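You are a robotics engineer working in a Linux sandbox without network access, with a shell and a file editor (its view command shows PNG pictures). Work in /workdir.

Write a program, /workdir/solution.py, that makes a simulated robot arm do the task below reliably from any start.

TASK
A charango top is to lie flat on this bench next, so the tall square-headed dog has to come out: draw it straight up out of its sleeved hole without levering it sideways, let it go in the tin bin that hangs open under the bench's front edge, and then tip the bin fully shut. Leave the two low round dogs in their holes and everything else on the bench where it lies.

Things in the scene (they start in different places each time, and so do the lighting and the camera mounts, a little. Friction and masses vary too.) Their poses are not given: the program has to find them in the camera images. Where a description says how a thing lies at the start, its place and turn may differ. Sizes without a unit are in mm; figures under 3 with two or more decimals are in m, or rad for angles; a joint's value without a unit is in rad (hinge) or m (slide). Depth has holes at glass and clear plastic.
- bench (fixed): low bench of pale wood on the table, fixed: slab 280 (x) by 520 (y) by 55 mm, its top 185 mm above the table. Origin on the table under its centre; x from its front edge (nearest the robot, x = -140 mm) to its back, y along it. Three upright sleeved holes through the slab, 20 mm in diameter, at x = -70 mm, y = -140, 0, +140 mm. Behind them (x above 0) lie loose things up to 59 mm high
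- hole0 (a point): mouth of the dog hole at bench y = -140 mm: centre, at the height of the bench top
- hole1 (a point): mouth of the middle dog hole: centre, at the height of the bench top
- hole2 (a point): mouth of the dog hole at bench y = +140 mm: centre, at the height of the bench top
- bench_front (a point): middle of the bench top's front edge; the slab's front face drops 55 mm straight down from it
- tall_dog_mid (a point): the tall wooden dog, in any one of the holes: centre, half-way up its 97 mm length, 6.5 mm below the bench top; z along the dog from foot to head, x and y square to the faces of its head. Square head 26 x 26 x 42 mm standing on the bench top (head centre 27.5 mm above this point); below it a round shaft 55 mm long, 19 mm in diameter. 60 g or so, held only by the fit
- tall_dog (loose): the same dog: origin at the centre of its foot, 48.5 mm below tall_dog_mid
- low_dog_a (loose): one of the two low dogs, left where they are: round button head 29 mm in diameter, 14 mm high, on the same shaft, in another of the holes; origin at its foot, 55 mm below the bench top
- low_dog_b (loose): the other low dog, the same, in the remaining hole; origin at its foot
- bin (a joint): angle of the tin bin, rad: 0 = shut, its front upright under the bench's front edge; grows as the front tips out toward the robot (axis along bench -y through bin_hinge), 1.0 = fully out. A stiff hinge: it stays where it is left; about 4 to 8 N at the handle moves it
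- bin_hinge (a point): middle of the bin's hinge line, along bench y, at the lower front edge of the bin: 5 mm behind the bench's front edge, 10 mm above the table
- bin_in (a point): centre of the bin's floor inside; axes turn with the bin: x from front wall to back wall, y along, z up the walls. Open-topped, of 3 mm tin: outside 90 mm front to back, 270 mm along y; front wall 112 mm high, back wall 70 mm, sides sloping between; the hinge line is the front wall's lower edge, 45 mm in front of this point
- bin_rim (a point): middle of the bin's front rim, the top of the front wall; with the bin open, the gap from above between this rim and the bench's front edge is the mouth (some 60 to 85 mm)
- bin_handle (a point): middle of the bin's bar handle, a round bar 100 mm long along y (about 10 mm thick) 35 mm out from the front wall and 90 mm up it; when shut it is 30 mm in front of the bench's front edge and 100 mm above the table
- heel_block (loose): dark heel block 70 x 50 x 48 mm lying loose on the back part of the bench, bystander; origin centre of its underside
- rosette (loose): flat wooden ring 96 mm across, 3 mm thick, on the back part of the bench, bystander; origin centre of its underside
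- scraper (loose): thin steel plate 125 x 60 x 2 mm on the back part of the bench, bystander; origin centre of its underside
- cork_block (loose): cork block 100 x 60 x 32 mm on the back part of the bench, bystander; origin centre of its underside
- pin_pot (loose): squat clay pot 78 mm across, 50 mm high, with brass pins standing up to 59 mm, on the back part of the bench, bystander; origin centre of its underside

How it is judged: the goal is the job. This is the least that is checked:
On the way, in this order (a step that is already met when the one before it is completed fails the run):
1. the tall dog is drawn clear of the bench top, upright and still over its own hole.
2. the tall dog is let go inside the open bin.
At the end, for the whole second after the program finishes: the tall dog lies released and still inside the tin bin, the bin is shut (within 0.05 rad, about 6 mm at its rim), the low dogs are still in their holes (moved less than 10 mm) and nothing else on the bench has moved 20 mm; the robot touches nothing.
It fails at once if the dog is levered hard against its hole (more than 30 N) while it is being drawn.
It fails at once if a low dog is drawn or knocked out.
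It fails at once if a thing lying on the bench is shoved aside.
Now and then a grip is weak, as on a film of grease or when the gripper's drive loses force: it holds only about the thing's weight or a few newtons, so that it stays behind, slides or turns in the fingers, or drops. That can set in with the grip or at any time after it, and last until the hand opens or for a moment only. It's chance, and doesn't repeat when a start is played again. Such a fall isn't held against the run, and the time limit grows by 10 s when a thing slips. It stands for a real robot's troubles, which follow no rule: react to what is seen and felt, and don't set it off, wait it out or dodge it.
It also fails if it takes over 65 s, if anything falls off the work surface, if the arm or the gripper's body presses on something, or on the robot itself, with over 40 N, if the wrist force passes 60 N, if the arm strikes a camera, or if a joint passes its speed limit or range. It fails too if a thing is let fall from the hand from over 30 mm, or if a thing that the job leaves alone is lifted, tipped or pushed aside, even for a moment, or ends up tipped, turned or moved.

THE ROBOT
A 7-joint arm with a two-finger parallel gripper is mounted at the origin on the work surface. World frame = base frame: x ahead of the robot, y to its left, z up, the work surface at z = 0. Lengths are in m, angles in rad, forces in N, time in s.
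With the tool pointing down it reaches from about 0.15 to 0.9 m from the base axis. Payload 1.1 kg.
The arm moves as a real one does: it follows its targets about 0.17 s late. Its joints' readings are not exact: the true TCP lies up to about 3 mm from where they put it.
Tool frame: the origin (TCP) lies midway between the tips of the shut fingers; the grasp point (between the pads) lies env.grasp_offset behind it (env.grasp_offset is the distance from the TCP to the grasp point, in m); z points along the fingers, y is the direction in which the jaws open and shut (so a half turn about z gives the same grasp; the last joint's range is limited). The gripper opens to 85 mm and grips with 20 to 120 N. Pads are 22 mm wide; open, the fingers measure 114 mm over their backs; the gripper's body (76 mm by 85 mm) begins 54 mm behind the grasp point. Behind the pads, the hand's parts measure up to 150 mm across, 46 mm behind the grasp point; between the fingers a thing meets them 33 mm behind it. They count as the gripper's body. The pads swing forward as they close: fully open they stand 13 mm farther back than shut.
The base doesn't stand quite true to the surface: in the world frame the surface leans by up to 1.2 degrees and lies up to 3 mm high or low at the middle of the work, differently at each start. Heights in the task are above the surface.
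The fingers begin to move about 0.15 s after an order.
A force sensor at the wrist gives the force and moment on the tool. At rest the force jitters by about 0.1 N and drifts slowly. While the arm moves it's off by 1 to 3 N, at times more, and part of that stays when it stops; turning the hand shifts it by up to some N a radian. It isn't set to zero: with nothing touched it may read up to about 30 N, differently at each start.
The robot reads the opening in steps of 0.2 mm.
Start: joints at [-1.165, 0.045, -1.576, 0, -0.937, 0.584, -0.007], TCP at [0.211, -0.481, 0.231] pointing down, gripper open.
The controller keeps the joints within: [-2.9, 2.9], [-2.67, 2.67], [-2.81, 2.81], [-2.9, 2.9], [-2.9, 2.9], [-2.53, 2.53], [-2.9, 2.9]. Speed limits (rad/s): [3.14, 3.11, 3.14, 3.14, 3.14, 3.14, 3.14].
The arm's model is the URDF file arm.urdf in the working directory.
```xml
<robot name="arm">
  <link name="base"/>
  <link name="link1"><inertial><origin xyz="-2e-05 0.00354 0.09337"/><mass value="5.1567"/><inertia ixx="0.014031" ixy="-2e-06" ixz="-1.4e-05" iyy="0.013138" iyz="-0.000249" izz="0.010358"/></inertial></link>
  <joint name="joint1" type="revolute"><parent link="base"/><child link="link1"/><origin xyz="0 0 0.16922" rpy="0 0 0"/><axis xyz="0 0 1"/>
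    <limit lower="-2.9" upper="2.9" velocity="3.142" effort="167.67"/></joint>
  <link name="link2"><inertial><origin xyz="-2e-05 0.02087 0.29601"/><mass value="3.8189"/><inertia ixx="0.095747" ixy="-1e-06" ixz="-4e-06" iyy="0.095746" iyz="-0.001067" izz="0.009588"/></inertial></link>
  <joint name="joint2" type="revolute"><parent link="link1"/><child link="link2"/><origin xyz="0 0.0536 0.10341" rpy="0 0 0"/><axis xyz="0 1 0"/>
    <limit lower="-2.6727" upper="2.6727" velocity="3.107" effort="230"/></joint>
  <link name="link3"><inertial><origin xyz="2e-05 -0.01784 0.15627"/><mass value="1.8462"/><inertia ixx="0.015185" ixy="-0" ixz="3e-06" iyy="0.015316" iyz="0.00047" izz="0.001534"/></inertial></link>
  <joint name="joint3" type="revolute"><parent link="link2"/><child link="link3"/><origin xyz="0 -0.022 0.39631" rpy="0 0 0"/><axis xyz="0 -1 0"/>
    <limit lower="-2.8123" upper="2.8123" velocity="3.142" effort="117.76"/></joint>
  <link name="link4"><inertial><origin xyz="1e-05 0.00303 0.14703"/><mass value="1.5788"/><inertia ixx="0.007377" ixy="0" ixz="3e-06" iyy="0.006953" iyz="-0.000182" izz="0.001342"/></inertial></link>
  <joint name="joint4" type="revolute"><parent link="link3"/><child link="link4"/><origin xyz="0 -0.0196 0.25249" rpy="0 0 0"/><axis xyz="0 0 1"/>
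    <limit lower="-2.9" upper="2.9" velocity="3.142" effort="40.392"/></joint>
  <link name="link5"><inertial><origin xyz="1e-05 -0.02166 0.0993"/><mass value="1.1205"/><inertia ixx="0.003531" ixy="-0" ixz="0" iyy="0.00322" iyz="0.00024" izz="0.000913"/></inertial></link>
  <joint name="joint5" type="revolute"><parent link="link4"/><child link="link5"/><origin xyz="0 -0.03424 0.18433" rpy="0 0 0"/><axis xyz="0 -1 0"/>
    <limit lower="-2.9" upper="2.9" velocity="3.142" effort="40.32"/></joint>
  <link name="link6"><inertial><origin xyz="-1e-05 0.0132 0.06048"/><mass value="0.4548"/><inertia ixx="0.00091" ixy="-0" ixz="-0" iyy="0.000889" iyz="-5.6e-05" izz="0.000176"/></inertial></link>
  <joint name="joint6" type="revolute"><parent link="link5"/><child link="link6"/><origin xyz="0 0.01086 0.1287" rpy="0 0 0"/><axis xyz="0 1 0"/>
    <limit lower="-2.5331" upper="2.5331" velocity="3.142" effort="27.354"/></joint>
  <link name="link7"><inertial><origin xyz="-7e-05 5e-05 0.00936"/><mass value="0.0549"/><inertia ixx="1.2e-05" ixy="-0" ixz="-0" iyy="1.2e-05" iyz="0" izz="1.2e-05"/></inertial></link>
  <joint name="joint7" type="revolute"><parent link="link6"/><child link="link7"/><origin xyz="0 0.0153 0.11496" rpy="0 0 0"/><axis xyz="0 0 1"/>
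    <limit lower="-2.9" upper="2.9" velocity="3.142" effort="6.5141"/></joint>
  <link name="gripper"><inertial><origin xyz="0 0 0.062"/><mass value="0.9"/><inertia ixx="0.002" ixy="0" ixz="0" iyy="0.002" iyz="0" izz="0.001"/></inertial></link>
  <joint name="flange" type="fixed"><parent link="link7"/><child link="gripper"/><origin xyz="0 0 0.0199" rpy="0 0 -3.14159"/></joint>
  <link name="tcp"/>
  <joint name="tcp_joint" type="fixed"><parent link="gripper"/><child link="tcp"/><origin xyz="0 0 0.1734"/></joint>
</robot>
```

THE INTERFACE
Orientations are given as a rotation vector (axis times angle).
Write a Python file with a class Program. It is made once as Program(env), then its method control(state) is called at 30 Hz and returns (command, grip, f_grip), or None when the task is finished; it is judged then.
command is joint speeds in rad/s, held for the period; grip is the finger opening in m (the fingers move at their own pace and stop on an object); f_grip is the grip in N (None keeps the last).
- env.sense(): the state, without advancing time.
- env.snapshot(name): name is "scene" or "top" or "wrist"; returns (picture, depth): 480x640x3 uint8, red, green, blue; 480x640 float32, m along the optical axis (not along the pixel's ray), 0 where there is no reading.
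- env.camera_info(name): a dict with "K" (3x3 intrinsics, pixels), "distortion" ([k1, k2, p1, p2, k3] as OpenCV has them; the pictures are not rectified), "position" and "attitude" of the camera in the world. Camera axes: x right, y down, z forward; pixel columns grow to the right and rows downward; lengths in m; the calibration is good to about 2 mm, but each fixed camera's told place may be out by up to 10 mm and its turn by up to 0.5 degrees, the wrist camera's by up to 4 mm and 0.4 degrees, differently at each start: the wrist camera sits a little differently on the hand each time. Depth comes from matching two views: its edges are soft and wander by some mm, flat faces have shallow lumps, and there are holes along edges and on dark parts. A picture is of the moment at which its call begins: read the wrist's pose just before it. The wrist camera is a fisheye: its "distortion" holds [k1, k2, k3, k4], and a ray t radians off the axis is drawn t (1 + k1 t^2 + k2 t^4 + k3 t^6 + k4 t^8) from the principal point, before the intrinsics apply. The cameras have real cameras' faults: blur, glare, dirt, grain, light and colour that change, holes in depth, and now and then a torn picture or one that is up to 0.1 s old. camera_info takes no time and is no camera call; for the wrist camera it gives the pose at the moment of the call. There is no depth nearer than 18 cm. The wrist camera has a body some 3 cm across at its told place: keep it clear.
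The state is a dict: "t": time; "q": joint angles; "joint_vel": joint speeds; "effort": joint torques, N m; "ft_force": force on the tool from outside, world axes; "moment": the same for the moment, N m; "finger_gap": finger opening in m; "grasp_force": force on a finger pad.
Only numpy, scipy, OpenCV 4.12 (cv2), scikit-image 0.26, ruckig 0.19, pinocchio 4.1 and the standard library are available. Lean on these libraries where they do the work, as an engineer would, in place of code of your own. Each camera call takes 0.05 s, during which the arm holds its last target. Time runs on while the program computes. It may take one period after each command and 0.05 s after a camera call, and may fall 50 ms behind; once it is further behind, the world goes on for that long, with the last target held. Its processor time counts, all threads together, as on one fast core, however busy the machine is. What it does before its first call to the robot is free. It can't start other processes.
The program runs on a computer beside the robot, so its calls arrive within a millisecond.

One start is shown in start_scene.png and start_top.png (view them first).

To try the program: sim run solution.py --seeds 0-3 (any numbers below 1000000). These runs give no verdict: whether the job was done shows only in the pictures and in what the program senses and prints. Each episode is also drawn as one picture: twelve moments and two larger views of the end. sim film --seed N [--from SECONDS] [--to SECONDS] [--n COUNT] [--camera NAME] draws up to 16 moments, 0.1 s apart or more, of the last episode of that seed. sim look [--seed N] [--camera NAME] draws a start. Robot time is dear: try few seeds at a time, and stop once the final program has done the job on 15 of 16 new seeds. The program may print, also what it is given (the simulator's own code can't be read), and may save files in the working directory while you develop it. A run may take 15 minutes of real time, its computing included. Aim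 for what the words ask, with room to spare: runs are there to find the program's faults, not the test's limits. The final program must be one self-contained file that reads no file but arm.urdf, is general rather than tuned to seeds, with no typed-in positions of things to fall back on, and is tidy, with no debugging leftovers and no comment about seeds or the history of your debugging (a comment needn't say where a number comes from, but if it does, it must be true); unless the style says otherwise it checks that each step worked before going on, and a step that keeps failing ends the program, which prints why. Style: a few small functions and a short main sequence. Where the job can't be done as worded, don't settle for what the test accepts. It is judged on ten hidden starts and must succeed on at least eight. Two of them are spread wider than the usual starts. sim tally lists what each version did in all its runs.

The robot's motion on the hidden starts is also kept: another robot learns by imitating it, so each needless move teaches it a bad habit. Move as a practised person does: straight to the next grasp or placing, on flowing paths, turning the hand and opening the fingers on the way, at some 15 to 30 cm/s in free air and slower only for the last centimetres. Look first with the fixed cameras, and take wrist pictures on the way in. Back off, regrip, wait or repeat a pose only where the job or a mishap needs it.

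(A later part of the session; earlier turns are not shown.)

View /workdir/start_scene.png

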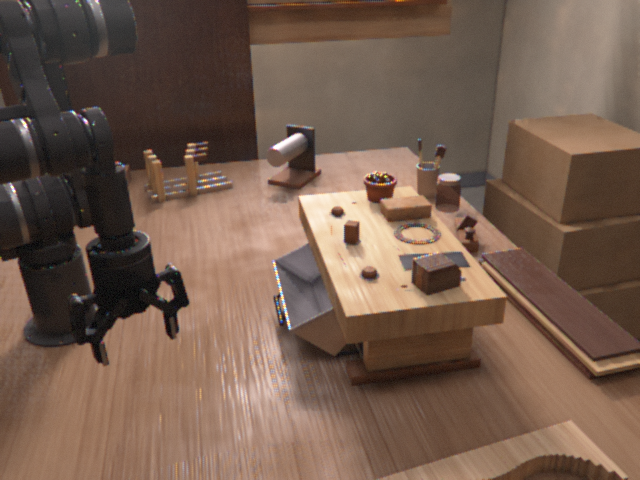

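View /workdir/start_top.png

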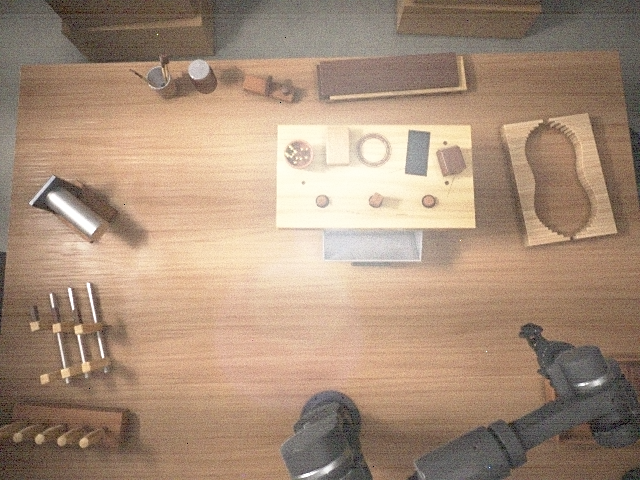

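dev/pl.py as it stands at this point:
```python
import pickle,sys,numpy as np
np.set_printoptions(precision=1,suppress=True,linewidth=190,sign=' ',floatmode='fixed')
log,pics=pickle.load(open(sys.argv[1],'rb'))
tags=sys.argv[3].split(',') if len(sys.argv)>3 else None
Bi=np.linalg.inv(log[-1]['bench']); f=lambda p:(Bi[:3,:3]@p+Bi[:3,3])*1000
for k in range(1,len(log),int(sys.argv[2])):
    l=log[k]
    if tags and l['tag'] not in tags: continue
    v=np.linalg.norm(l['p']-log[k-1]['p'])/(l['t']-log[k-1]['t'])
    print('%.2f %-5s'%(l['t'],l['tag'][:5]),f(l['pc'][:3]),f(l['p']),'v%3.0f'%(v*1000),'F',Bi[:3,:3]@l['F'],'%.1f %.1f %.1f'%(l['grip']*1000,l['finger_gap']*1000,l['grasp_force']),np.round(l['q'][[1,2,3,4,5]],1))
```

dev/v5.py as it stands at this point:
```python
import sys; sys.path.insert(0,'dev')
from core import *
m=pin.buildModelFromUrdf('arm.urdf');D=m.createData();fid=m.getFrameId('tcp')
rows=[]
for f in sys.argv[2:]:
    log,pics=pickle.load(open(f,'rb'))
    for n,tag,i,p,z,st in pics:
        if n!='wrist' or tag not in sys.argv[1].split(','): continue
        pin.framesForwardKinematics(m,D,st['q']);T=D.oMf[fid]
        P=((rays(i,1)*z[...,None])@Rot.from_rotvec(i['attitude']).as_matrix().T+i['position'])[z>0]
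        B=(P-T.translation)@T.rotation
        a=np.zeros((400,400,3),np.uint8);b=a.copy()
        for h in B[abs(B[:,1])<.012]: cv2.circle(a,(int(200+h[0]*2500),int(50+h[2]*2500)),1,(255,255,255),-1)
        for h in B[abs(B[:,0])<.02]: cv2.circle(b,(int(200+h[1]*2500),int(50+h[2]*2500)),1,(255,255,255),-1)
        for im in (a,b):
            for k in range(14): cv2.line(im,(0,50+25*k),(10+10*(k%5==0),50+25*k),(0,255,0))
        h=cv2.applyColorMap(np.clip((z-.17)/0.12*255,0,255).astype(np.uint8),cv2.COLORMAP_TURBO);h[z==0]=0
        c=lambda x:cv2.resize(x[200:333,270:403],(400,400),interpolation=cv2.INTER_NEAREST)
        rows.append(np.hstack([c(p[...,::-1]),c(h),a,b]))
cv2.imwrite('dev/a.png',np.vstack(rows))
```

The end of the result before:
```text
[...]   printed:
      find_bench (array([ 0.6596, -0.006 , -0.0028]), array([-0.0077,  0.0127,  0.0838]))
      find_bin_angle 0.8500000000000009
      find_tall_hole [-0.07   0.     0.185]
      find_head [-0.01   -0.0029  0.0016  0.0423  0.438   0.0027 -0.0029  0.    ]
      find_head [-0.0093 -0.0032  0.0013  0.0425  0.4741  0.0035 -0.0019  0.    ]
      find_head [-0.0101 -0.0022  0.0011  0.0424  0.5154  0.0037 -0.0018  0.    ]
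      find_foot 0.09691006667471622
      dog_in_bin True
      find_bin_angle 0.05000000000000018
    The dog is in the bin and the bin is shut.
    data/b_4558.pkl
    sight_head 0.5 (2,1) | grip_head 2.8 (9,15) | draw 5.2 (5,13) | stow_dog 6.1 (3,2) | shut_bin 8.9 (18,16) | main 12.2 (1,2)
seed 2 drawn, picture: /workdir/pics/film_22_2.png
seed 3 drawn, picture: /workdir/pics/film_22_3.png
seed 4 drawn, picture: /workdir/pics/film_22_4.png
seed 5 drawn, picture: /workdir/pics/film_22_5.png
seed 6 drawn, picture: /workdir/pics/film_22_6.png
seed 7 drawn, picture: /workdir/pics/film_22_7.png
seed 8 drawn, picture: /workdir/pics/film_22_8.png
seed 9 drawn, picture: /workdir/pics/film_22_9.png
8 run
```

```bash
cd /workdir; python - <<'E'
s=open('dev/v5.py').read()
s=s.replace("    for n,tag,i,p,z,st in pics:","    for n,tag,i,p,z,st in [p for p in pics if p[1]==sys.argv[1]][:1]:")
open('dev/v5.py','w').write(s)
E
python dev/v5.py stow_dog data/b_8689.pkl data/b_2226.pkl data/b_5066.pkl;  python dev/pl.py data/b_4558.pkl 2
```

View /workdir/dev/a.png

```text
0.67 sight [-480.0 -433.7  223.9] [-480.4 -434.1  223.7] v  0 F [ 0.0 -0.1  0.2] 50.0 85.4 0.0 [ 0.0 -1.6  0.0 -0.9  0.6]
0.73 sight [-477.7 -431.4  224.7] [-480.4 -434.1  223.7] v  2 F [ 0.1  0.0  0.2] 50.0 85.4 0.0 [ 0.0 -1.6  0.0 -0.9  0.6]
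0.80 sight [-472.9 -426.4  226.6] [-480.3 -434.1  223.7] v  2 F [-0.4 -0.0  0.1] 50.0 84.1 0.0 [ 0.0 -1.6  0.0 -0.9  0.6]
0.87 sight [-465.6 -418.8  229.4] [-479.2 -433.7  224.0] v 29 F [-0.1 -0.2 -0.2] 50.0 75.5 0.0 [ 0.0 -1.6  0.0 -0.9  0.6]
0.93 sight [-455.7 -408.5  233.3] [-475.9 -431.4  225.6] v 79 F [-0.1 -0.9  0.0] 50.0 66.3 0.0 [ 0.0 -1.6  0.0 -0.9  0.6]
1.00 sight [-444.4 -396.7  237.7] [-470.2 -425.7  227.8] v140 F [-0.2 -0.8 -1.2] 50.0 56.5 0.0 [ 0.0 -1.6  0.0 -0.9  0.6]
1.07 sight [-432.9 -384.7  242.1] [-462.1 -417.6  230.9] v189 F [-1.6 -0.3 -0.2] 50.0 50.1 0.0 [ 0.0 -1.6  0.0 -0.9  0.6]
1.13 sight [-421.4 -372.7  246.6] [-452.1 -407.8  234.8] v228 F [ 0.5 -0.4 -0.3] 50.0 50.1 0.0 [ 0.0 -1.6  0.0 -1.0  0.6]
1.20 sight [-409.9 -360.7  251.0] [-440.9 -396.7  239.2] v250 F [-0.8  0.3  0.9] 50.0 50.1 0.0 [-0.0 -1.6  0.0 -1.0  0.6]
1.27 sight [-398.4 -348.8  255.5] [-429.4 -384.9  243.7] v257 F [-0.1 -0.5 -0.9] 50.0 50.1 0.0 [-0.0 -1.6  0.0 -1.0  0.6]
1.33 sight [-386.9 -336.8  259.9] [-417.7 -373.0  248.2] v259 F [ 1.0  0.7 -0.1] 50.0 50.1 0.0 [-0.0 -1.6 -0.0 -1.0  0.6]
1.40 sight [-375.4 -324.8  264.4] [-406.3 -361.0  252.7] v258 F [ 0.4  0.2 -0.4] 50.0 50.1 0.0 [-0.1 -1.6 -0.0 -1.0  0.6]
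1.47 sight [-363.7 -312.6  268.7] [-394.7 -349.0  257.2] v259 F [ 0.8  1.2 -1.0] 50.0 50.1 0.0 [-0.1 -1.6 -0.0 -1.0  0.6]
1.53 sight [-351.6 -300.1  272.7] [-383.1 -337.0  261.6] v260 F [ 0.2 -0.2 -0.3] 50.0 50.1 0.0 [-0.1 -1.6 -0.0 -1.0  0.6]
1.60 sight [-339.3 -287.3  276.4] [-371.7 -324.6  265.6] v260 F [ 0.1 -1.2  0.2] 50.0 50.1 0.0 [-0.1 -1.6 -0.0 -1.0  0.6]
1.67 sight [-326.7 -274.2  279.8] [-360.2 -311.7  268.9] v264 F [-0.9 -0.9  0.1] 50.0 50.1 0.0 [-0.1 -1.6 -0.0 -1.0  0.6]
1.73 sight [-313.9 -260.9  282.9] [-348.7 -298.4  271.6] v269 F [-0.1 -0.8 -0.6] 50.0 50.1 0.0 [-0.1 -1.6 -0.0 -1.0  0.6]
1.80 sight [-301.0 -247.4  285.8] [-336.8 -285.0  274.4] v273 F [-0.1 -1.1  0.2] 50.0 50.1 0.0 [-0.1 -1.6 -0.0 -1.0  0.6]
1.87 sight [-287.8 -233.7  288.5] [-324.3 -271.9  277.7] v277 F [ 0.3 -0.7  0.9] 50.0 50.1 0.0 [-0.1 -1.6 -0.0 -1.0  0.6]
1.93 sight [-274.6 -220.0  290.9] [-311.6 -258.7  280.9] v281 F [ 0.2 -0.8 -0.7] 50.0 50.1 0.0 [-0.1 -1.6 -0.0 -1.0  0.6]
2.00 sight [-261.2 -206.1  293.2] [-298.6 -245.2  284.2] v287 F [ 1.2 -0.7 -0.1] 50.0 50.1 0.0 [-0.1 -1.6 -0.0 -1.0  0.6]
2.07 sight [-247.8 -192.1  295.2] [-285.6 -231.5  288.0] v289 F [ 0.8  0.8 -0.3] 50.0 50.1 0.0 [-0.1 -1.6 -0.0 -1.0  0.6]
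2.13 sight [-234.2 -178.0  297.1] [-272.5 -217.7  291.5] v290 F [ 0.2  1.2  0.4] 50.0 50.1 0.0 [-0.1 -1.6 -0.0 -1.0  0.6]
2.20 sight [-220.6 -163.9  298.8] [-259.7 -203.5  294.1] v290 F [ 0.6  1.0  0.4] 50.0 50.1 0.0 [-0.1 -1.6 -0.0 -1.0  0.6]
2.27 sight [-207.0 -149.7  300.3] [-247.1 -189.0  296.0] v289 F [ 0.1  0.4  0.5] 50.0 50.1 0.0 [-0.1 -1.6 -0.0 -1.0  0.6]
2.33 sight [-193.2 -135.4  301.7] [-234.0 -174.8  297.8] v293 F [ 0.1 -0.2 -0.2] 50.0 50.1 0.0 [-0.1 -1.5 -0.0 -1.0  0.7]
2.45 sight [-179.5 -121.1  302.9] [-210.7 -150.7  300.6] v286 F [ 1.3  1.7  0.9] 50.0 50.1 0.0 [-0.1 -1.5 -0.0 -1.0  0.7]
2.52 sight [-165.7 -106.8  304.0] [-200.6 -139.9  301.5] v211 F [ 0.3  0.4  0.3] 50.0 50.1 0.0 [-0.0 -1.5 -0.0 -1.0  0.7]
2.58 sight [-151.9  -92.5  305.0] [-190.6 -129.1  302.6] v231 F [-0.1 -0.7  0.7] 50.0 50.1 0.0 [-0.0 -1.5 -0.0 -1.0  0.7]
2.70 sight [-138.1  -78.1  305.8] [-170.8 -109.0  304.3] v219 F [ 0.2  0.6  0.7] 50.0 50.1 0.0 [-0.0 -1.5 -0.0 -1.0  0.7]
2.77 sight [-124.3  -63.7  306.6] [-161.6  -99.0  305.0] v207 F [-0.5 -0.2 -0.2] 50.0 50.1 0.0 [ 0.0 -1.5 -0.0 -1.0  0.7]
2.88 grip_ [-111.1  -49.7  305.8] [-141.6  -78.7  306.6] v251 F [ 1.4  2.1  1.0] 50.0 50.1 0.0 [ 0.0 -1.4 -0.0 -1.0  0.7]
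2.95 grip_ [-100.1  -37.2  302.6] [-131.9  -68.6  306.9] v200 F [ 0.6 -0.0  0.9] 50.0 50.1 0.0 [ 0.1 -1.4 -0.0 -1.0  0.7]
3.02 grip_ [-91.2 -26.6 298.1] [-122.3  -58.3  306.8] v218 F [-0.5 -0.1  0.2] 50.0 50.1 0.0 [ 0.1 -1.4 -0.0 -1.0  0.7]
3.08 grip_ [-83.8 -17.4 292.5] [-111.6  -47.2  305.4] v234 F [-1.2 -0.8  0.6] 50.0 50.1 0.0 [ 0.1 -1.4 -0.0 -1.0  0.7]
3.15 grip_ [-77.3  -9.1 283.2] [-101.7  -36.3  302.3] v223 F [-0.2  0.7 -0.3] 50.0 50.1 0.0 [ 0.1 -1.4 -0.0 -0.9  0.7]
3.22 grip_ [-72.7  -3.4 270.0] [-93.1 -26.1 297.6] v207 F [-0.0 -0.1  0.4] 50.0 50.1 0.0 [ 0.1 -1.4 -0.0 -0.9  0.7]
3.28 grip_ [-70.7  -0.8 257.2] [-86.2 -17.1 290.9] v194 F [ 0.7  1.1  0.1] 50.0 50.1 0.0 [ 0.1 -1.4 -0.0 -0.9  0.7]
3.35 grip_ [-70.1  -0.1 247.8] [-79.4 -10.0 283.2] v192 F [-0.1  0.0  2.5] 50.0 50.1 0.0 [ 0.1 -1.4 -0.0 -0.9  0.7]
3.42 grip_ [-70.0   0.0 240.9] [-74.5  -5.1 272.7] v186 F [ 0.0  0.0  0.0] 40.0 50.1 0.0 [ 0.2 -1.4 -0.0 -0.9  0.7]
3.48 grip_ [-69.9   0.1 234.3] [-72.9  -2.2 261.7] v166 F [-1.4 -0.6 -1.4] 40.0 50.1 0.0 [ 0.2 -1.4 -0.0 -0.9  0.7]
3.55 grip_ [-69.9   0.1 227.7] [-71.9  -0.9 252.3] v135 F [-0.6 -1.2 -1.0] 40.0 50.1 0.0 [ 0.2 -1.4 -0.0 -0.9  0.7]
3.62 grip_ [-69.9   0.1 221.0] [-71.0  -0.6 244.2] v117 F [-0.5 -0.7 -0.0] 40.0 44.1 0.0 [ 0.2 -1.4 -0.0 -0.9  0.7]
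3.68 grip_ [-69.9   0.1 214.3] [-70.4  -0.7 236.6] v111 F [-0.8 -1.1 -0.4] 40.0 40.0 0.0 [ 0.2 -1.4 -0.0 -0.9  0.7]
3.75 grip_ [-69.9   0.1 207.7] [-70.0  -0.6 229.3] v111 F [-1.0 -1.0 -0.6] 40.0 40.0 0.0 [ 0.2 -1.4 -0.0 -0.9  0.7]
3.82 grip_ [-70.0   0.0 201.1] [-69.8  -0.6 222.1] v108 F [-0.3 -0.7 -0.3] 40.0 40.0 0.0 [ 0.2 -1.5 -0.0 -0.9  0.7]
3.88 grip_ [-70.0   0.0 196.5] [-69.7  -0.5 215.0] v106 F [-0.3 -0.8  0.2] 40.0 40.0 0.0 [ 0.2 -1.5 -0.0 -0.8  0.6]
3.95 grip_ [-70.0   0.0 195.4] [-69.7  -0.5 208.1] v102 F [-0.3 -0.9 -0.4] 40.0 40.0 0.0 [ 0.2 -1.5 -0.0 -0.8  0.6]
4.02 grip_ [-70.0   0.0 195.4] [-70.0  -0.4 202.2] v 83 F [ 0.0  0.0  0.0] 38.5 40.0 0.0 [ 0.2 -1.5 -0.0 -0.8  0.6]
4.08 grip_ [-70.0   0.0 195.4] [-70.3  -0.3 198.5] v 46 F [ 0.0  0.0  0.0] 37.1 40.0 0.0 [ 0.2 -1.5 -0.0 -0.8  0.6]
4.15 grip_ [-70.0   0.0 195.4] [-70.1  -0.1 196.9] v 17 F [ 0.0  0.0  0.0] 35.6 39.6 0.0 [ 0.2 -1.5 -0.0 -0.8  0.6]
4.22 grip_ [-70.0   0.0 195.4] [-69.7  -0.1 196.6] v  6 F [ 0.0  0.0  0.0] 34.1 38.1 0.0 [ 0.2 -1.5 -0.0 -0.8  0.6]
4.28 grip_ [-70.0   0.0 195.4] [-69.4  -0.1 196.6] v  3 F [ 0.0  0.0  0.0] 32.7 36.6 0.0 [ 0.2 -1.5 -0.0 -0.8  0.6]
4.35 grip_ [-70.0   0.0 195.4] [-69.4  -0.1 196.5] v  2 F [ 0.0  0.0  0.0] 31.2 35.1 0.0 [ 0.2 -1.5 -0.0 -0.8  0.6]
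4.42 grip_ [-70.0   0.0 195.4] [-69.4  -0.1 196.5] v  1 F [ 0.0  0.0  0.0] 29.7 33.6 0.0 [ 0.2 -1.5 -0.0 -0.8  0.6]
4.48 grip_ [-70.0  -0.0 195.4] [-69.4  -0.0 196.4] v  2 F [ 0.0  0.0  0.0] 28.3 32.1 0.0 [ 0.2 -1.5 -0.0 -0.8  0.6]
4.55 grip_ [-70.1   0.1 195.4] [-69.5   0.2 196.4] v  6 F [-1.4  2.7  3.2] 26.9 30.8 1.6 [ 0.2 -1.5 -0.0 -0.8  0.6]
4.62 grip_ [-70.3   0.4 195.4] [-69.5   0.8 196.4] v  9 F [-4.3  4.5  5.3] 26.2 29.3 3.0 [ 0.2 -1.5 -0.0 -0.8  0.6]
4.68 grip_ [-70.6   0.7 195.4] [-69.5   1.4 196.4] v  9 F [-5.8  6.4  7.5] 25.8 27.8 4.3 [ 0.2 -1.5 -0.0 -0.8  0.6]
4.75 grip_ [-70.9   1.1 195.4] [-69.5   1.9 196.2] v  8 F [-4.8  6.5  6.8] 25.5 26.8 4.3 [ 0.2 -1.5 -0.0 -0.8  0.6]
4.82 grip_ [-71.2   1.5 195.4] [-69.7   2.3 195.9] v  7 F [-3.7  5.7  7.1] 25.2 26.1 4.7 [ 0.2 -1.5 -0.0 -0.8  0.6]
4.88 grip_ [-71.4   1.8 195.4] [-69.8   2.5 195.9] v  4 F [-4.5  4.2 10.5] 24.9 25.9 9.5 [ 0.2 -1.5 -0.0 -0.8  0.6]
4.95 grip_ [-71.7   2.0 195.4] [-69.8   2.6 195.9] v  1 F [-4.5  2.2 12.0] 24.2 25.7 17.3 [ 0.2 -1.5 -0.0 -0.8  0.6]
5.02 grip_ [-72.0   2.1 195.4] [-69.8   2.7 195.9] v  2 F [-4.0  0.9 14.1] 23.3 25.7 19.1 [ 0.2 -1.5 -0.0 -0.8  0.6]
5.08 grip_ [-72.2   2.1 195.4] [-69.8   2.7 195.8] v  2 F [-2.9  0.1 13.8] 22.0 25.7 19.1 [ 0.2 -1.5 -0.0 -0.8  0.6]
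5.15 draw  [-72.4   2.1 195.5] [-69.8   2.7 195.9] v  0 F [-1.7 -0.3 13.4] 0.0 25.7 19.0 [ 0.2 -1.5 -0.0 -0.8  0.6]
5.22 draw  [-72.5   2.1 197.4] [-69.8   2.8 196.0] v  2 F [-1.1 -0.4 13.4] 0.0 25.3 49.2 [ 0.2 -1.5 -0.0 -0.8  0.6]
5.28 draw  [-72.5   2.0 202.6] [-69.8   2.8 196.0] v  1 F [-0.3 -0.2 10.3] 0.0 25.3 49.0 [ 0.2 -1.5 -0.0 -0.8  0.6]
5.35 draw  [-72.5   2.0 208.6] [-69.9   2.7 196.0] v  3 F [ 0.6  0.1  1.6] 0.0 25.3 48.9 [ 0.2 -1.5 -0.0 -0.8  0.6]
5.42 draw  [-72.5   2.0 214.6] [-70.2   2.8 196.5] v 14 F [ 1.4 -0.2 -0.7] 0.0 25.3 49.0 [ 0.2 -1.5 -0.0 -0.8  0.6]
5.48 draw  [-72.2   2.1 220.6] [-70.8   3.0 199.2] v 56 F [ 4.0  0.5 -2.8] 0.0 25.3 49.1 [ 0.2 -1.5 -0.0 -0.8  0.6]
5.55 draw  [-71.9   2.1 226.6] [-70.9   3.1 205.5] v103 F [ 5.1  0.3 -1.6] 0.0 25.3 49.1 [ 0.2 -1.5 -0.0 -0.8  0.6]
5.62 draw  [-71.6   2.2 232.6] [-70.8   3.0 213.0] v114 F [ 4.4  0.8 -1.7] 0.0 25.3 49.2 [ 0.2 -1.5 -0.0 -0.8  0.6]
5.68 draw  [-71.3   2.2 238.6] [-70.8   3.0 220.5] v110 F [ 3.7  0.2 -1.7] 0.0 25.3 49.1 [ 0.2 -1.5 -0.0 -0.8  0.7]
5.75 draw  [-71.0   2.2 244.6] [-70.7   2.9 227.2] v101 F [ 3.6  1.0 -1.3] 0.0 25.3 49.1 [ 0.2 -1.5 -0.0 -0.9  0.7]
5.82 draw  [-70.8   2.3 250.6] [-70.7   2.8 233.6] v 94 F [ 3.6  1.6 -1.8] 0.0 25.3 49.1 [ 0.2 -1.4 -0.0 -0.9  0.7]
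5.88 draw  [-70.5   2.5 256.6] [-70.6   2.7 239.8] v 92 F [ 3.6  2.0 -1.8] 0.0 25.3 49.1 [ 0.2 -1.4 -0.0 -0.9  0.7]
5.95 draw  [-70.4   2.6 262.6] [-70.6   2.7 245.8] v 90 F [ 2.7  1.9 -1.2] 0.0 25.3 49.1 [ 0.2 -1.4 -0.0 -0.9  0.7]
6.02 draw  [-70.3   2.6 268.6] [-71.9   2.2 251.7] v 91 F [ 0.5  0.1 -0.8] 0.0 25.3 49.2 [ 0.2 -1.4 -0.0 -0.9  0.7]
6.08 draw  [-70.2   2.6 274.6] [-71.9   1.8 257.6] v 90 F [ 0.6 -0.3 -1.0] 0.0 25.3 49.2 [ 0.2 -1.4 -0.0 -0.9  0.7]
6.15 stow_ [-70.2   2.5 279.8] [-71.2   1.8 263.8] v 93 F [ 0.3 -0.4 -1.1] 0.0 25.3 49.2 [ 0.2 -1.4 -0.0 -0.9  0.7]
6.22 stow_ [-70.1   2.1 283.3] [-70.8   1.8 269.9] v 91 F [ 0.5  0.3 -1.1] 0.0 25.3 49.2 [ 0.2 -1.4 -0.0 -0.9  0.7]
6.28 stow_ [-70.1   1.6 285.8] [-70.4   1.7 275.6] v 83 F [ 0.2 -0.2 -0.5] 0.0 25.3 49.2 [ 0.2 -1.4 -0.0 -0.9  0.7]
6.35 stow_ [-70.8   1.0 287.5] [-70.1   1.7 280.4] v 67 F [-0.1  0.1 -0.7] 0.0 25.3 49.2 [ 0.2 -1.4 -0.0 -0.9  0.8]
6.42 stow_ [-78.3   0.5 288.8] [-70.1   1.7 283.9] v 50 F [ 0.0 -0.1 -1.0] 0.0 25.3 49.2 [ 0.2 -1.4 -0.0 -0.9  0.8]
6.48 stow_ [-92.3   0.2 289.5] [-70.4   1.7 286.3] v 34 F [ 1.1 -0.3 -1.8] 0.0 25.3 49.2 [ 0.2 -1.4 -0.0 -0.9  0.8]
6.55 stow_ [-108.3    0.0  289.9] [-73.5   1.6 289.7] v 84 F [ 2.5  1.2 -0.7] 0.0 25.3 49.2 [ 0.1 -1.4 -0.0 -0.9  0.8]
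6.62 stow_ [-124.8    0.0  290.0] [-81.8   1.0 291.7] v144 F [ 1.9  0.4 -1.2] 0.0 25.3 49.2 [ 0.1 -1.4 -0.0 -0.9  0.7]
6.68 stow_ [-141.2    0.0  289.0] [-94.7   0.3 292.9] v209 F [ 0.6  0.5 -1.5] 0.0 25.3 49.2 [ 0.1 -1.4 -0.0 -0.9  0.7]
6.75 stow_ [-156.9    0.0  284.6] [-109.9   -0.3  293.8] v234 F [ 1.0 -0.3 -1.4] 0.0 25.3 49.3 [ 0.0 -1.5 -0.0 -0.9  0.7]
6.82 stow_ [-170.2    0.0  275.5] [-125.6   -0.5  294.0] v235 F [ 1.3  0.4  0.1] 0.0 25.3 49.3 [-0.0 -1.5 -0.0 -0.9  0.7]
6.88 stow_ [-179.1    0.0  262.2] [-140.9   -0.7  292.1] v231 F [ 0.2 -0.3 -0.1] 0.0 25.3 49.3 [-0.1 -1.6 -0.0 -0.9  0.7]
6.95 stow_ [-183.7    0.0  246.9] [-155.0   -0.8  286.9] v225 F [-0.0 -0.4  0.7] 0.0 25.3 49.3 [-0.1 -1.6 -0.0 -0.9  0.6]
7.02 stow_ [-185.0    0.0  230.8] [-166.7   -0.9  277.6] v227 F [-0.3  0.1  0.5] 0.0 25.3 49.3 [-0.2 -1.7  0.0 -0.9  0.6]
7.13 stow_ [-185.5    0.0  215.1] [-181.0   -0.4  253.9] v237 F [-0.1 -0.3 -1.9] 0.0 25.3 49.3 [-0.2 -1.8  0.0 -0.9  0.5]
7.20 stow_ [-185.6    0.0  201.3] [-184.6   -0.2  242.0] v172 F [ 0.1 -0.6 -1.2] 0.0 25.3 49.3 [-0.2 -1.8  0.0 -0.9  0.5]
7.27 stow_ [-185.7    0.0  190.2] [-183.9   -0.5  230.6] v177 F [ 0.8 -0.5 -0.8] 0.0 25.3 49.3 [-0.3 -1.9  0.0 -0.9  0.4]
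7.33 stow_ [-187.0    0.0  177.4] [-183.2   -0.5  217.8] v196 F [ 1.3 -1.6  0.1] 0.0 25.3 49.3 [-0.3 -1.9  0.0 -0.9  0.4]
7.40 stow_ [-188.7    0.0  163.9] [-183.9    0.0  204.8] v195 F [ 0.7 -0.9 -0.0] 0.0 25.3 49.3 [-0.3 -2.0  0.1 -0.9  0.3]
7.47 stow_ [-190.5    0.0  151.1] [-185.3    0.6  192.0] v192 F [-0.2 -0.2 -0.4] 0.0 25.3 49.3 [-0.4 -2.1  0.1 -0.8  0.2]
7.53 stow_ [-191.9    0.0  141.4] [-186.9    1.2  179.1] v197 F [-0.3 -0.9 -1.1] 0.0 25.3 49.3 [-0.4 -2.2  0.1 -0.8  0.2]
7.60 stow_ [-192.8    0.0  135.4] [-188.9    1.9  166.2] v197 F [-0.8  0.4 -1.1] 0.0 25.3 49.3 [-0.5 -2.2  0.2 -0.8  0.1]
7.67 stow_ [-193.2    0.0  131.7] [-191.2    2.5  154.3] v174 F [ 0.0  0.0  0.0] 0.0 25.3 49.3 [-0.5 -2.3  0.2 -0.8  0.1]
7.73 stow_ [-193.1    0.0  128.0] [-193.1    2.7  145.0] v131 F [ 0.4  0.2 -0.2] 0.0 25.3 49.3 [-0.5 -2.3  0.2 -0.8  0.0]
7.80 stow_ [-192.6    0.0  124.0] [-193.9    2.3  138.7] v 85 F [ 0.7  0.5 -0.9] 0.0 25.3 49.3 [-0.6 -2.4  0.3 -0.8 -0.0]
7.87 stow_ [-192.0    0.0  120.1] [-193.8    1.8  134.3] v 62 F [ 0.6  0.4 -1.0] 0.0 25.3 49.3 [-0.6 -2.4  0.3 -0.7 -0.0]
7.93 stow_ [-191.2    0.0  116.1] [-192.9    1.3  131.1] v 46 F [ 0.9  0.4  0.0] 0.0 25.3 49.3 [-0.6 -2.4  0.3 -0.7 -0.0]
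8.00 stow_ [-190.4    0.0  112.2] [-191.2    0.6  128.6] v 50 F [ 0.9  0.3  0.4] 0.0 25.3 49.3 [-0.6 -2.4  0.3 -0.7 -0.0]
8.07 stow_ [-189.6    0.0  108.6] [-190.1    0.3  124.7] v 67 F [ 1.6  0.2  0.7] 0.0 25.3 49.3 [-0.5 -2.4  0.3 -0.7 -0.1]
8.13 stow_ [-189.3    0.0  107.3] [-189.6    0.2  119.7] v 77 F [ 1.0  0.4  0.1] 0.0 25.3 49.3 [-0.5 -2.4  0.3 -0.7 -0.1]
8.20 stow_ [-189.3    0.0  107.3] [-189.3   -0.1  114.8] v 71 F [ 1.4 -0.3 -0.3] 0.0 25.3 49.3 [-0.5 -2.4  0.3 -0.7 -0.1]
8.27 stow_ [-189.3    0.0  107.3] [-189.3   -0.4  111.0] v 50 F [ 1.5 -0.2 -0.2] 45.0 25.3 49.3 [-0.5 -2.4  0.3 -0.7 -0.1]
8.33 stow_ [-189.3    0.0  107.3] [-189.3   -0.5  109.1] v 23 F [ 0.8  0.1 -0.1] 45.0 25.3 49.3 [-0.5 -2.4  0.3 -0.7 -0.1]
8.40 stow_ [-189.3    0.0  107.3] [-189.1   -0.7  108.5] v  7 F [ 0.8  0.3 -0.0] 45.0 25.3 49.3 [-0.5 -2.4  0.3 -0.7 -0.1]
8.47 stow_ [-189.3    0.0  107.3] [-188.8   -0.8  108.5] v  7 F [ 0.8  0.2  0.7] 45.0 31.2 0.0 [-0.5 -2.4  0.3 -0.7 -0.1]
8.53 stow_ [-190.5    0.0  108.9] [-188.6   -0.9  108.7] v  3 F [ 0.6  0.1  0.9] 45.0 41.1 0.0 [-0.5 -2.4  0.3 -0.7 -0.1]
8.60 stow_ [-194.2   -0.0  113.7] [-188.6   -0.8  108.6] v  3 F [ 0.8  0.3  0.8] 45.0 44.9 0.0 [-0.5 -2.4  0.3 -0.7 -0.1]
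8.67 stow_ [-200.4    0.0  121.9] [-188.8   -0.7  108.8] v  9 F [ 1.5 -0.1  0.4] 45.0 44.9 0.0 [-0.5 -2.4  0.3 -0.7 -0.1]
8.73 stow_ [-207.6    0.0  131.4] [-191.1    0.7  110.6] v 62 F [ 1.1  0.7  0.1] 45.0 44.9 0.0 [-0.5 -2.4  0.3 -0.7 -0.1]
8.80 stow_ [-214.9    0.0  140.9] [-195.7    1.5  115.4] v112 F [ 1.1  0.8  0.6] 45.0 44.9 0.0 [-0.5 -2.4  0.3 -0.7 -0.1]
8.87 stow_ [-221.5    0.0  149.6] [-202.2    1.8  121.8] v144 F [ 1.8 -0.2 -0.1] 45.0 44.9 0.0 [-0.6 -2.4  0.3 -0.8 -0.1]
8.98 shut_ [-227.6    5.6  154.2] [-213.8    1.9  135.9] v159 F [ 0.7  0.5  0.1] 0.0 44.9 0.0 [-0.6 -2.4  0.3 -0.8 -0.1]
9.05 shut_ [-231.0   16.6  151.9] [-217.8    1.7  143.3] v117 F [ 1.0 -0.8  0.4] 0.0 44.9 0.0 [-0.7 -2.4  0.3 -0.8 -0.1]
9.12 shut_ [-233.0   27.7  147.7] [-222.9    4.1  147.5] v110 F [ 0.0 -1.2  0.8] 0.0 43.7 0.0 [-0.7 -2.4  0.3 -0.9 -0.1]
9.18 shut_ [-234.3   38.5  142.7] [-226.7    9.8  150.1] v109 F [ 0.6 -0.2  1.0] 0.0 34.2 0.0 [-0.7 -2.4  0.3 -0.9 -0.1]
9.25 shut_ [-235.3   49.2  137.3] [-228.4   18.1  150.7] v137 F [ 0.6 -0.8  1.5] 0.0 24.2 0.0 [-0.7 -2.4  0.2 -0.9 -0.1]
9.32 shut_ [-236.7   59.4  131.1] [-230.6   28.4  147.5] v172 F [ 0.6  0.0  0.1] 0.0 14.1 0.0 [-0.7 -2.4  0.2 -0.9 -0.1]
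9.38 shut_ [-238.6   68.9  124.1] [-232.6   39.2  142.8] v179 F [ 0.6  0.6  0.5] 0.0 4.3 0.0 [-0.7 -2.4  0.1 -0.9 -0.1]
9.45 shut_ [-241.3   77.1  115.8] [-233.9   49.8  138.1] v175 F [ 0.2 -0.1  0.2] 0.0 0.0 0.0 [-0.7 -2.4  0.1 -0.9 -0.2]
9.52 shut_ [-244.9   83.0  106.0] [-235.5   59.9  132.2] v178 F [ 0.4  0.2  0.6] 0.0 0.0 0.0 [-0.7 -2.5  0.0 -0.9 -0.2]
9.58 shut_ [-249.6   85.0   95.2] [-237.9   69.1  124.8] v184 F [ 0.4  0.4  1.1] 0.0 0.0 0.0 [-0.7 -2.5 -0.0 -0.9 -0.2]
9.65 shut_ [-253.2   85.0   83.8] [-241.9   76.6  115.5] v188 F [ 0.5  0.9  0.9] 0.0 0.0 0.0 [-0.7 -2.5 -0.1 -0.9 -0.2]
9.72 shut_ [-252.9   85.0   71.9] [-245.7   81.7  105.6] v173 F [ 0.7  0.6  0.7] 0.0 0.0 0.0 [-0.7 -2.5 -0.1 -0.9 -0.2]
9.78 shut_ [-247.5   85.0   61.3] [-249.0   84.3   95.3] v167 F [ 0.5 -0.1  1.7] 0.0 0.0 0.0 [-0.7 -2.5 -0.2 -0.9 -0.3]
9.85 shut_ [-238.4   85.0   53.6] [-250.2   85.2   84.4] v164 F [ 0.7 -0.5  1.3] 0.0 0.0 0.0 [-0.7 -2.6 -0.2 -0.9 -0.3]
9.92 shut_ [-227.8   85.0   50.0] [-248.2   85.3   73.8] v161 F [ 0.4  0.0  1.2] 0.0 0.0 0.0 [-0.6 -2.6 -0.2 -0.9 -0.3]
9.98 shut_ [-220.1   85.0   52.9] [-243.1   85.3   64.3] v162 F [ 1.3  0.4  1.9] 0.0 0.0 0.0 [-0.6 -2.6 -0.2 -0.9 -0.3]
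10.05 shut_ [-214.9   85.0   56.4] [-238.3   85.5   54.9] v150 F [-1.2 -0.1  0.2] 0.0 0.0 0.0 [-0.5 -2.6 -0.2 -0.8 -0.3]
10.12 shut_ [-210.2   85.0   60.8] [-232.8   85.3   50.3] v 99 F [-1.0 -0.2 -0.2] 0.0 0.0 0.0 [-0.5 -2.6 -0.2 -0.8 -0.3]
10.18 shut_ [-207.1   85.0   66.7] [-225.9   84.7   51.1] v109 F [ 0.1  0.2  0.4] 0.0 0.0 0.0 [-0.5 -2.5 -0.2 -0.8 -0.3]
10.25 shut_ [-202.9   85.0   71.9] [-219.2   84.7   54.9] v123 F [-3.7  1.0 -1.1] 0.0 0.0 6.4 [-0.5 -2.5 -0.2 -0.8 -0.3]
10.32 shut_ [-198.3   85.0   76.7] [-215.1   84.7   59.1] v 89 F [-6.5  0.1  1.4] 0.0 -0.0 2.5 [-0.5 -2.5 -0.2 -0.8 -0.3]
10.38 shut_ [-193.3   85.0   81.1] [-210.1   84.8   64.7] v117 F [-1.0 -0.5 -4.6] 0.0 0.0 2.0 [-0.4 -2.5 -0.2 -0.8 -0.3]
10.45 shut_ [-188.0   85.0   85.1] [-204.6   84.9   70.6] v124 F [-1.7 -0.3 -4.8] 0.0 0.0 2.0 [-0.4 -2.5 -0.2 -0.8 -0.3]
10.52 shut_ [-182.4   85.0   88.8] [-198.9   85.0   76.2] v116 F [-1.7 -0.5 -5.6] 0.0 0.0 2.4 [-0.4 -2.4 -0.2 -0.8 -0.3]
10.58 shut_ [-176.5   85.0   92.0] [-193.3   85.0   81.0] v110 F [-2.1 -0.2 -5.1] 0.0 0.0 2.2 [-0.4 -2.4 -0.2 -0.8 -0.3]
10.65 shut_ [-170.5   85.0   94.8] [-187.4   85.1   85.4] v113 F [-2.2 -0.5 -5.5] 0.0 0.0 2.1 [-0.4 -2.4 -0.2 -0.8 -0.3]
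10.72 shut_ [-164.2   85.0   97.1] [-181.2   85.1   89.5] v111 F [-2.7 -0.7 -4.4] 0.0 0.0 1.9 [-0.4 -2.4 -0.2 -0.9 -0.3]
10.78 shut_ [-157.8   85.0   98.9] [-174.8   85.2   93.0] v107 F [-3.2 -0.8 -3.7] 0.0 0.0 1.8 [-0.4 -2.4 -0.1 -0.9 -0.3]
10.85 shut_ [-151.5   85.0  100.4] [-168.4   85.2   96.0] v103 F [-2.5 -0.6 -1.9] 0.0 0.0 1.6 [-0.4 -2.4 -0.1 -0.9 -0.3]
10.92 shut_ [-147.5   85.0  101.3] [-162.3   85.2   98.3] v 96 F [-2.3 -0.4 -2.4] 0.0 0.0 1.5 [-0.3 -2.3 -0.1 -0.9 -0.3]
10.98 shut_ [-146.5   85.0  101.5] [-156.6   85.1   99.8] v 86 F [ 0.0  0.0  0.0] 0.0 0.0 1.4 [-0.3 -2.3 -0.1 -0.9 -0.3]
11.05 shut_ [-146.3   85.0  101.5] [-151.7   85.0  100.9] v 72 F [-0.3 -0.1 -0.4] 0.0 0.0 1.2 [-0.3 -2.3 -0.1 -0.8 -0.3]
11.12 shut_ [-145.6   85.0  101.6] [-148.3   84.9  101.7] v 46 F [-0.0 -0.4  0.8] 0.0 0.0 1.1 [-0.3 -2.3 -0.1 -0.8 -0.3]
11.18 shut_ [-144.9   85.0  101.6] [-146.7   85.0  102.1] v 19 F [-0.1 -0.6  0.4] 0.0 0.0 1.0 [-0.3 -2.3 -0.1 -0.8 -0.3]
11.25 shut_ [-144.3   85.0  101.7] [-145.9   85.0  102.2] v 11 F [ 0.1 -0.9  0.3] 0.0 0.0 1.0 [-0.3 -2.3 -0.1 -0.8 -0.3]
11.32 shut_ [-143.6   85.0  101.7] [-145.3   85.0  102.3] v 10 F [-0.2 -0.9  0.5] 0.0 0.0 1.0 [-0.3 -2.3 -0.1 -0.8 -0.3]
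11.38 shut_ [-142.9   85.0  101.7] [-144.5   85.0  102.5] v 11 F [-0.2 -1.3  0.4] 0.0 0.0 1.0 [-0.3 -2.3 -0.1 -0.8 -0.3]
11.45 shut_ [-142.3   85.0  101.7] [-143.7   85.0  102.6] v 13 F [-0.2 -1.1  0.6] 0.0 0.0 1.0 [-0.3 -2.3 -0.1 -0.8 -0.3]
11.52 shut_ [-143.4   85.0  102.5] [-143.4   85.0  102.4] v  5 F [-9.1 -0.7  8.7] 0.0 -0.0 5.5 [-0.3 -2.3 -0.1 -0.8 -0.3]
11.58 shut_ [-145.1   85.0  103.4] [-143.2   85.0  102.4] v  2 F [-18.3  -0.3  15.8] 0.0 -0.0 10.2 [-0.3 -2.3 -0.1 -0.8 -0.3]
11.65 shut_ [-150.4   85.0  106.4] [-143.3   85.0  102.4] v  1 F [-15.6  -0.3  14.2] 0.0 -0.0 8.7 [-0.3 -2.3 -0.1 -0.8 -0.3]
11.72 shut_ [-159.6   85.0  111.6] [-143.6   84.9  102.8] v 14 F [-0.8 -0.1 -1.4] 0.0 0.0 1.0 [-0.3 -2.3 -0.1 -0.8 -0.3]
11.78 shut_ [-171.0   85.0  118.0] [-144.1   84.6  106.5] v 69 F [ 2.9 -0.3  2.1] 0.0 0.0 0.0 [-0.3 -2.3 -0.1 -0.9 -0.3]
11.85 shut_ [-182.6   85.0  124.5] [-149.2   83.9  111.2] v121 F [ 2.6 -0.9  2.8] 0.0 0.0 0.0 [-0.3 -2.3 -0.1 -0.9 -0.3]
11.92 shut_ [-194.0   85.0  131.0] [-158.2   83.7  116.4] v164 F [ 2.2 -0.7  2.5] 0.0 0.0 0.0 [-0.4 -2.3 -0.1 -0.9 -0.3]
11.98 shut_ [-203.0   85.0  136.1] [-168.5   83.7  122.6] v186 F [ 2.6 -0.7  3.0] 0.0 0.0 0.0 [-0.4 -2.3 -0.1 -0.9 -0.3]
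12.05 shut_ [-208.3   85.0  139.1] [-179.2   83.8  129.3] v188 F [ 1.7 -1.5  2.6] 0.0 0.0 0.0 [-0.4 -2.3 -0.1 -1.0 -0.3]
12.12 shut_ [-209.9   85.0  140.0] [-188.9   83.9  135.5] v164 F [ 1.3  0.5  1.4] 0.0 0.0 0.0 [-0.5 -2.3 -0.1 -1.0 -0.3]
12.18 main  [-210.0   85.0  140.0] [-196.1   84.2  140.5] v119 F [ 1.2 -0.6  2.5] 0.0 0.0 0.0 [-0.5 -2.3 -0.1 -1.0 -0.3]
```

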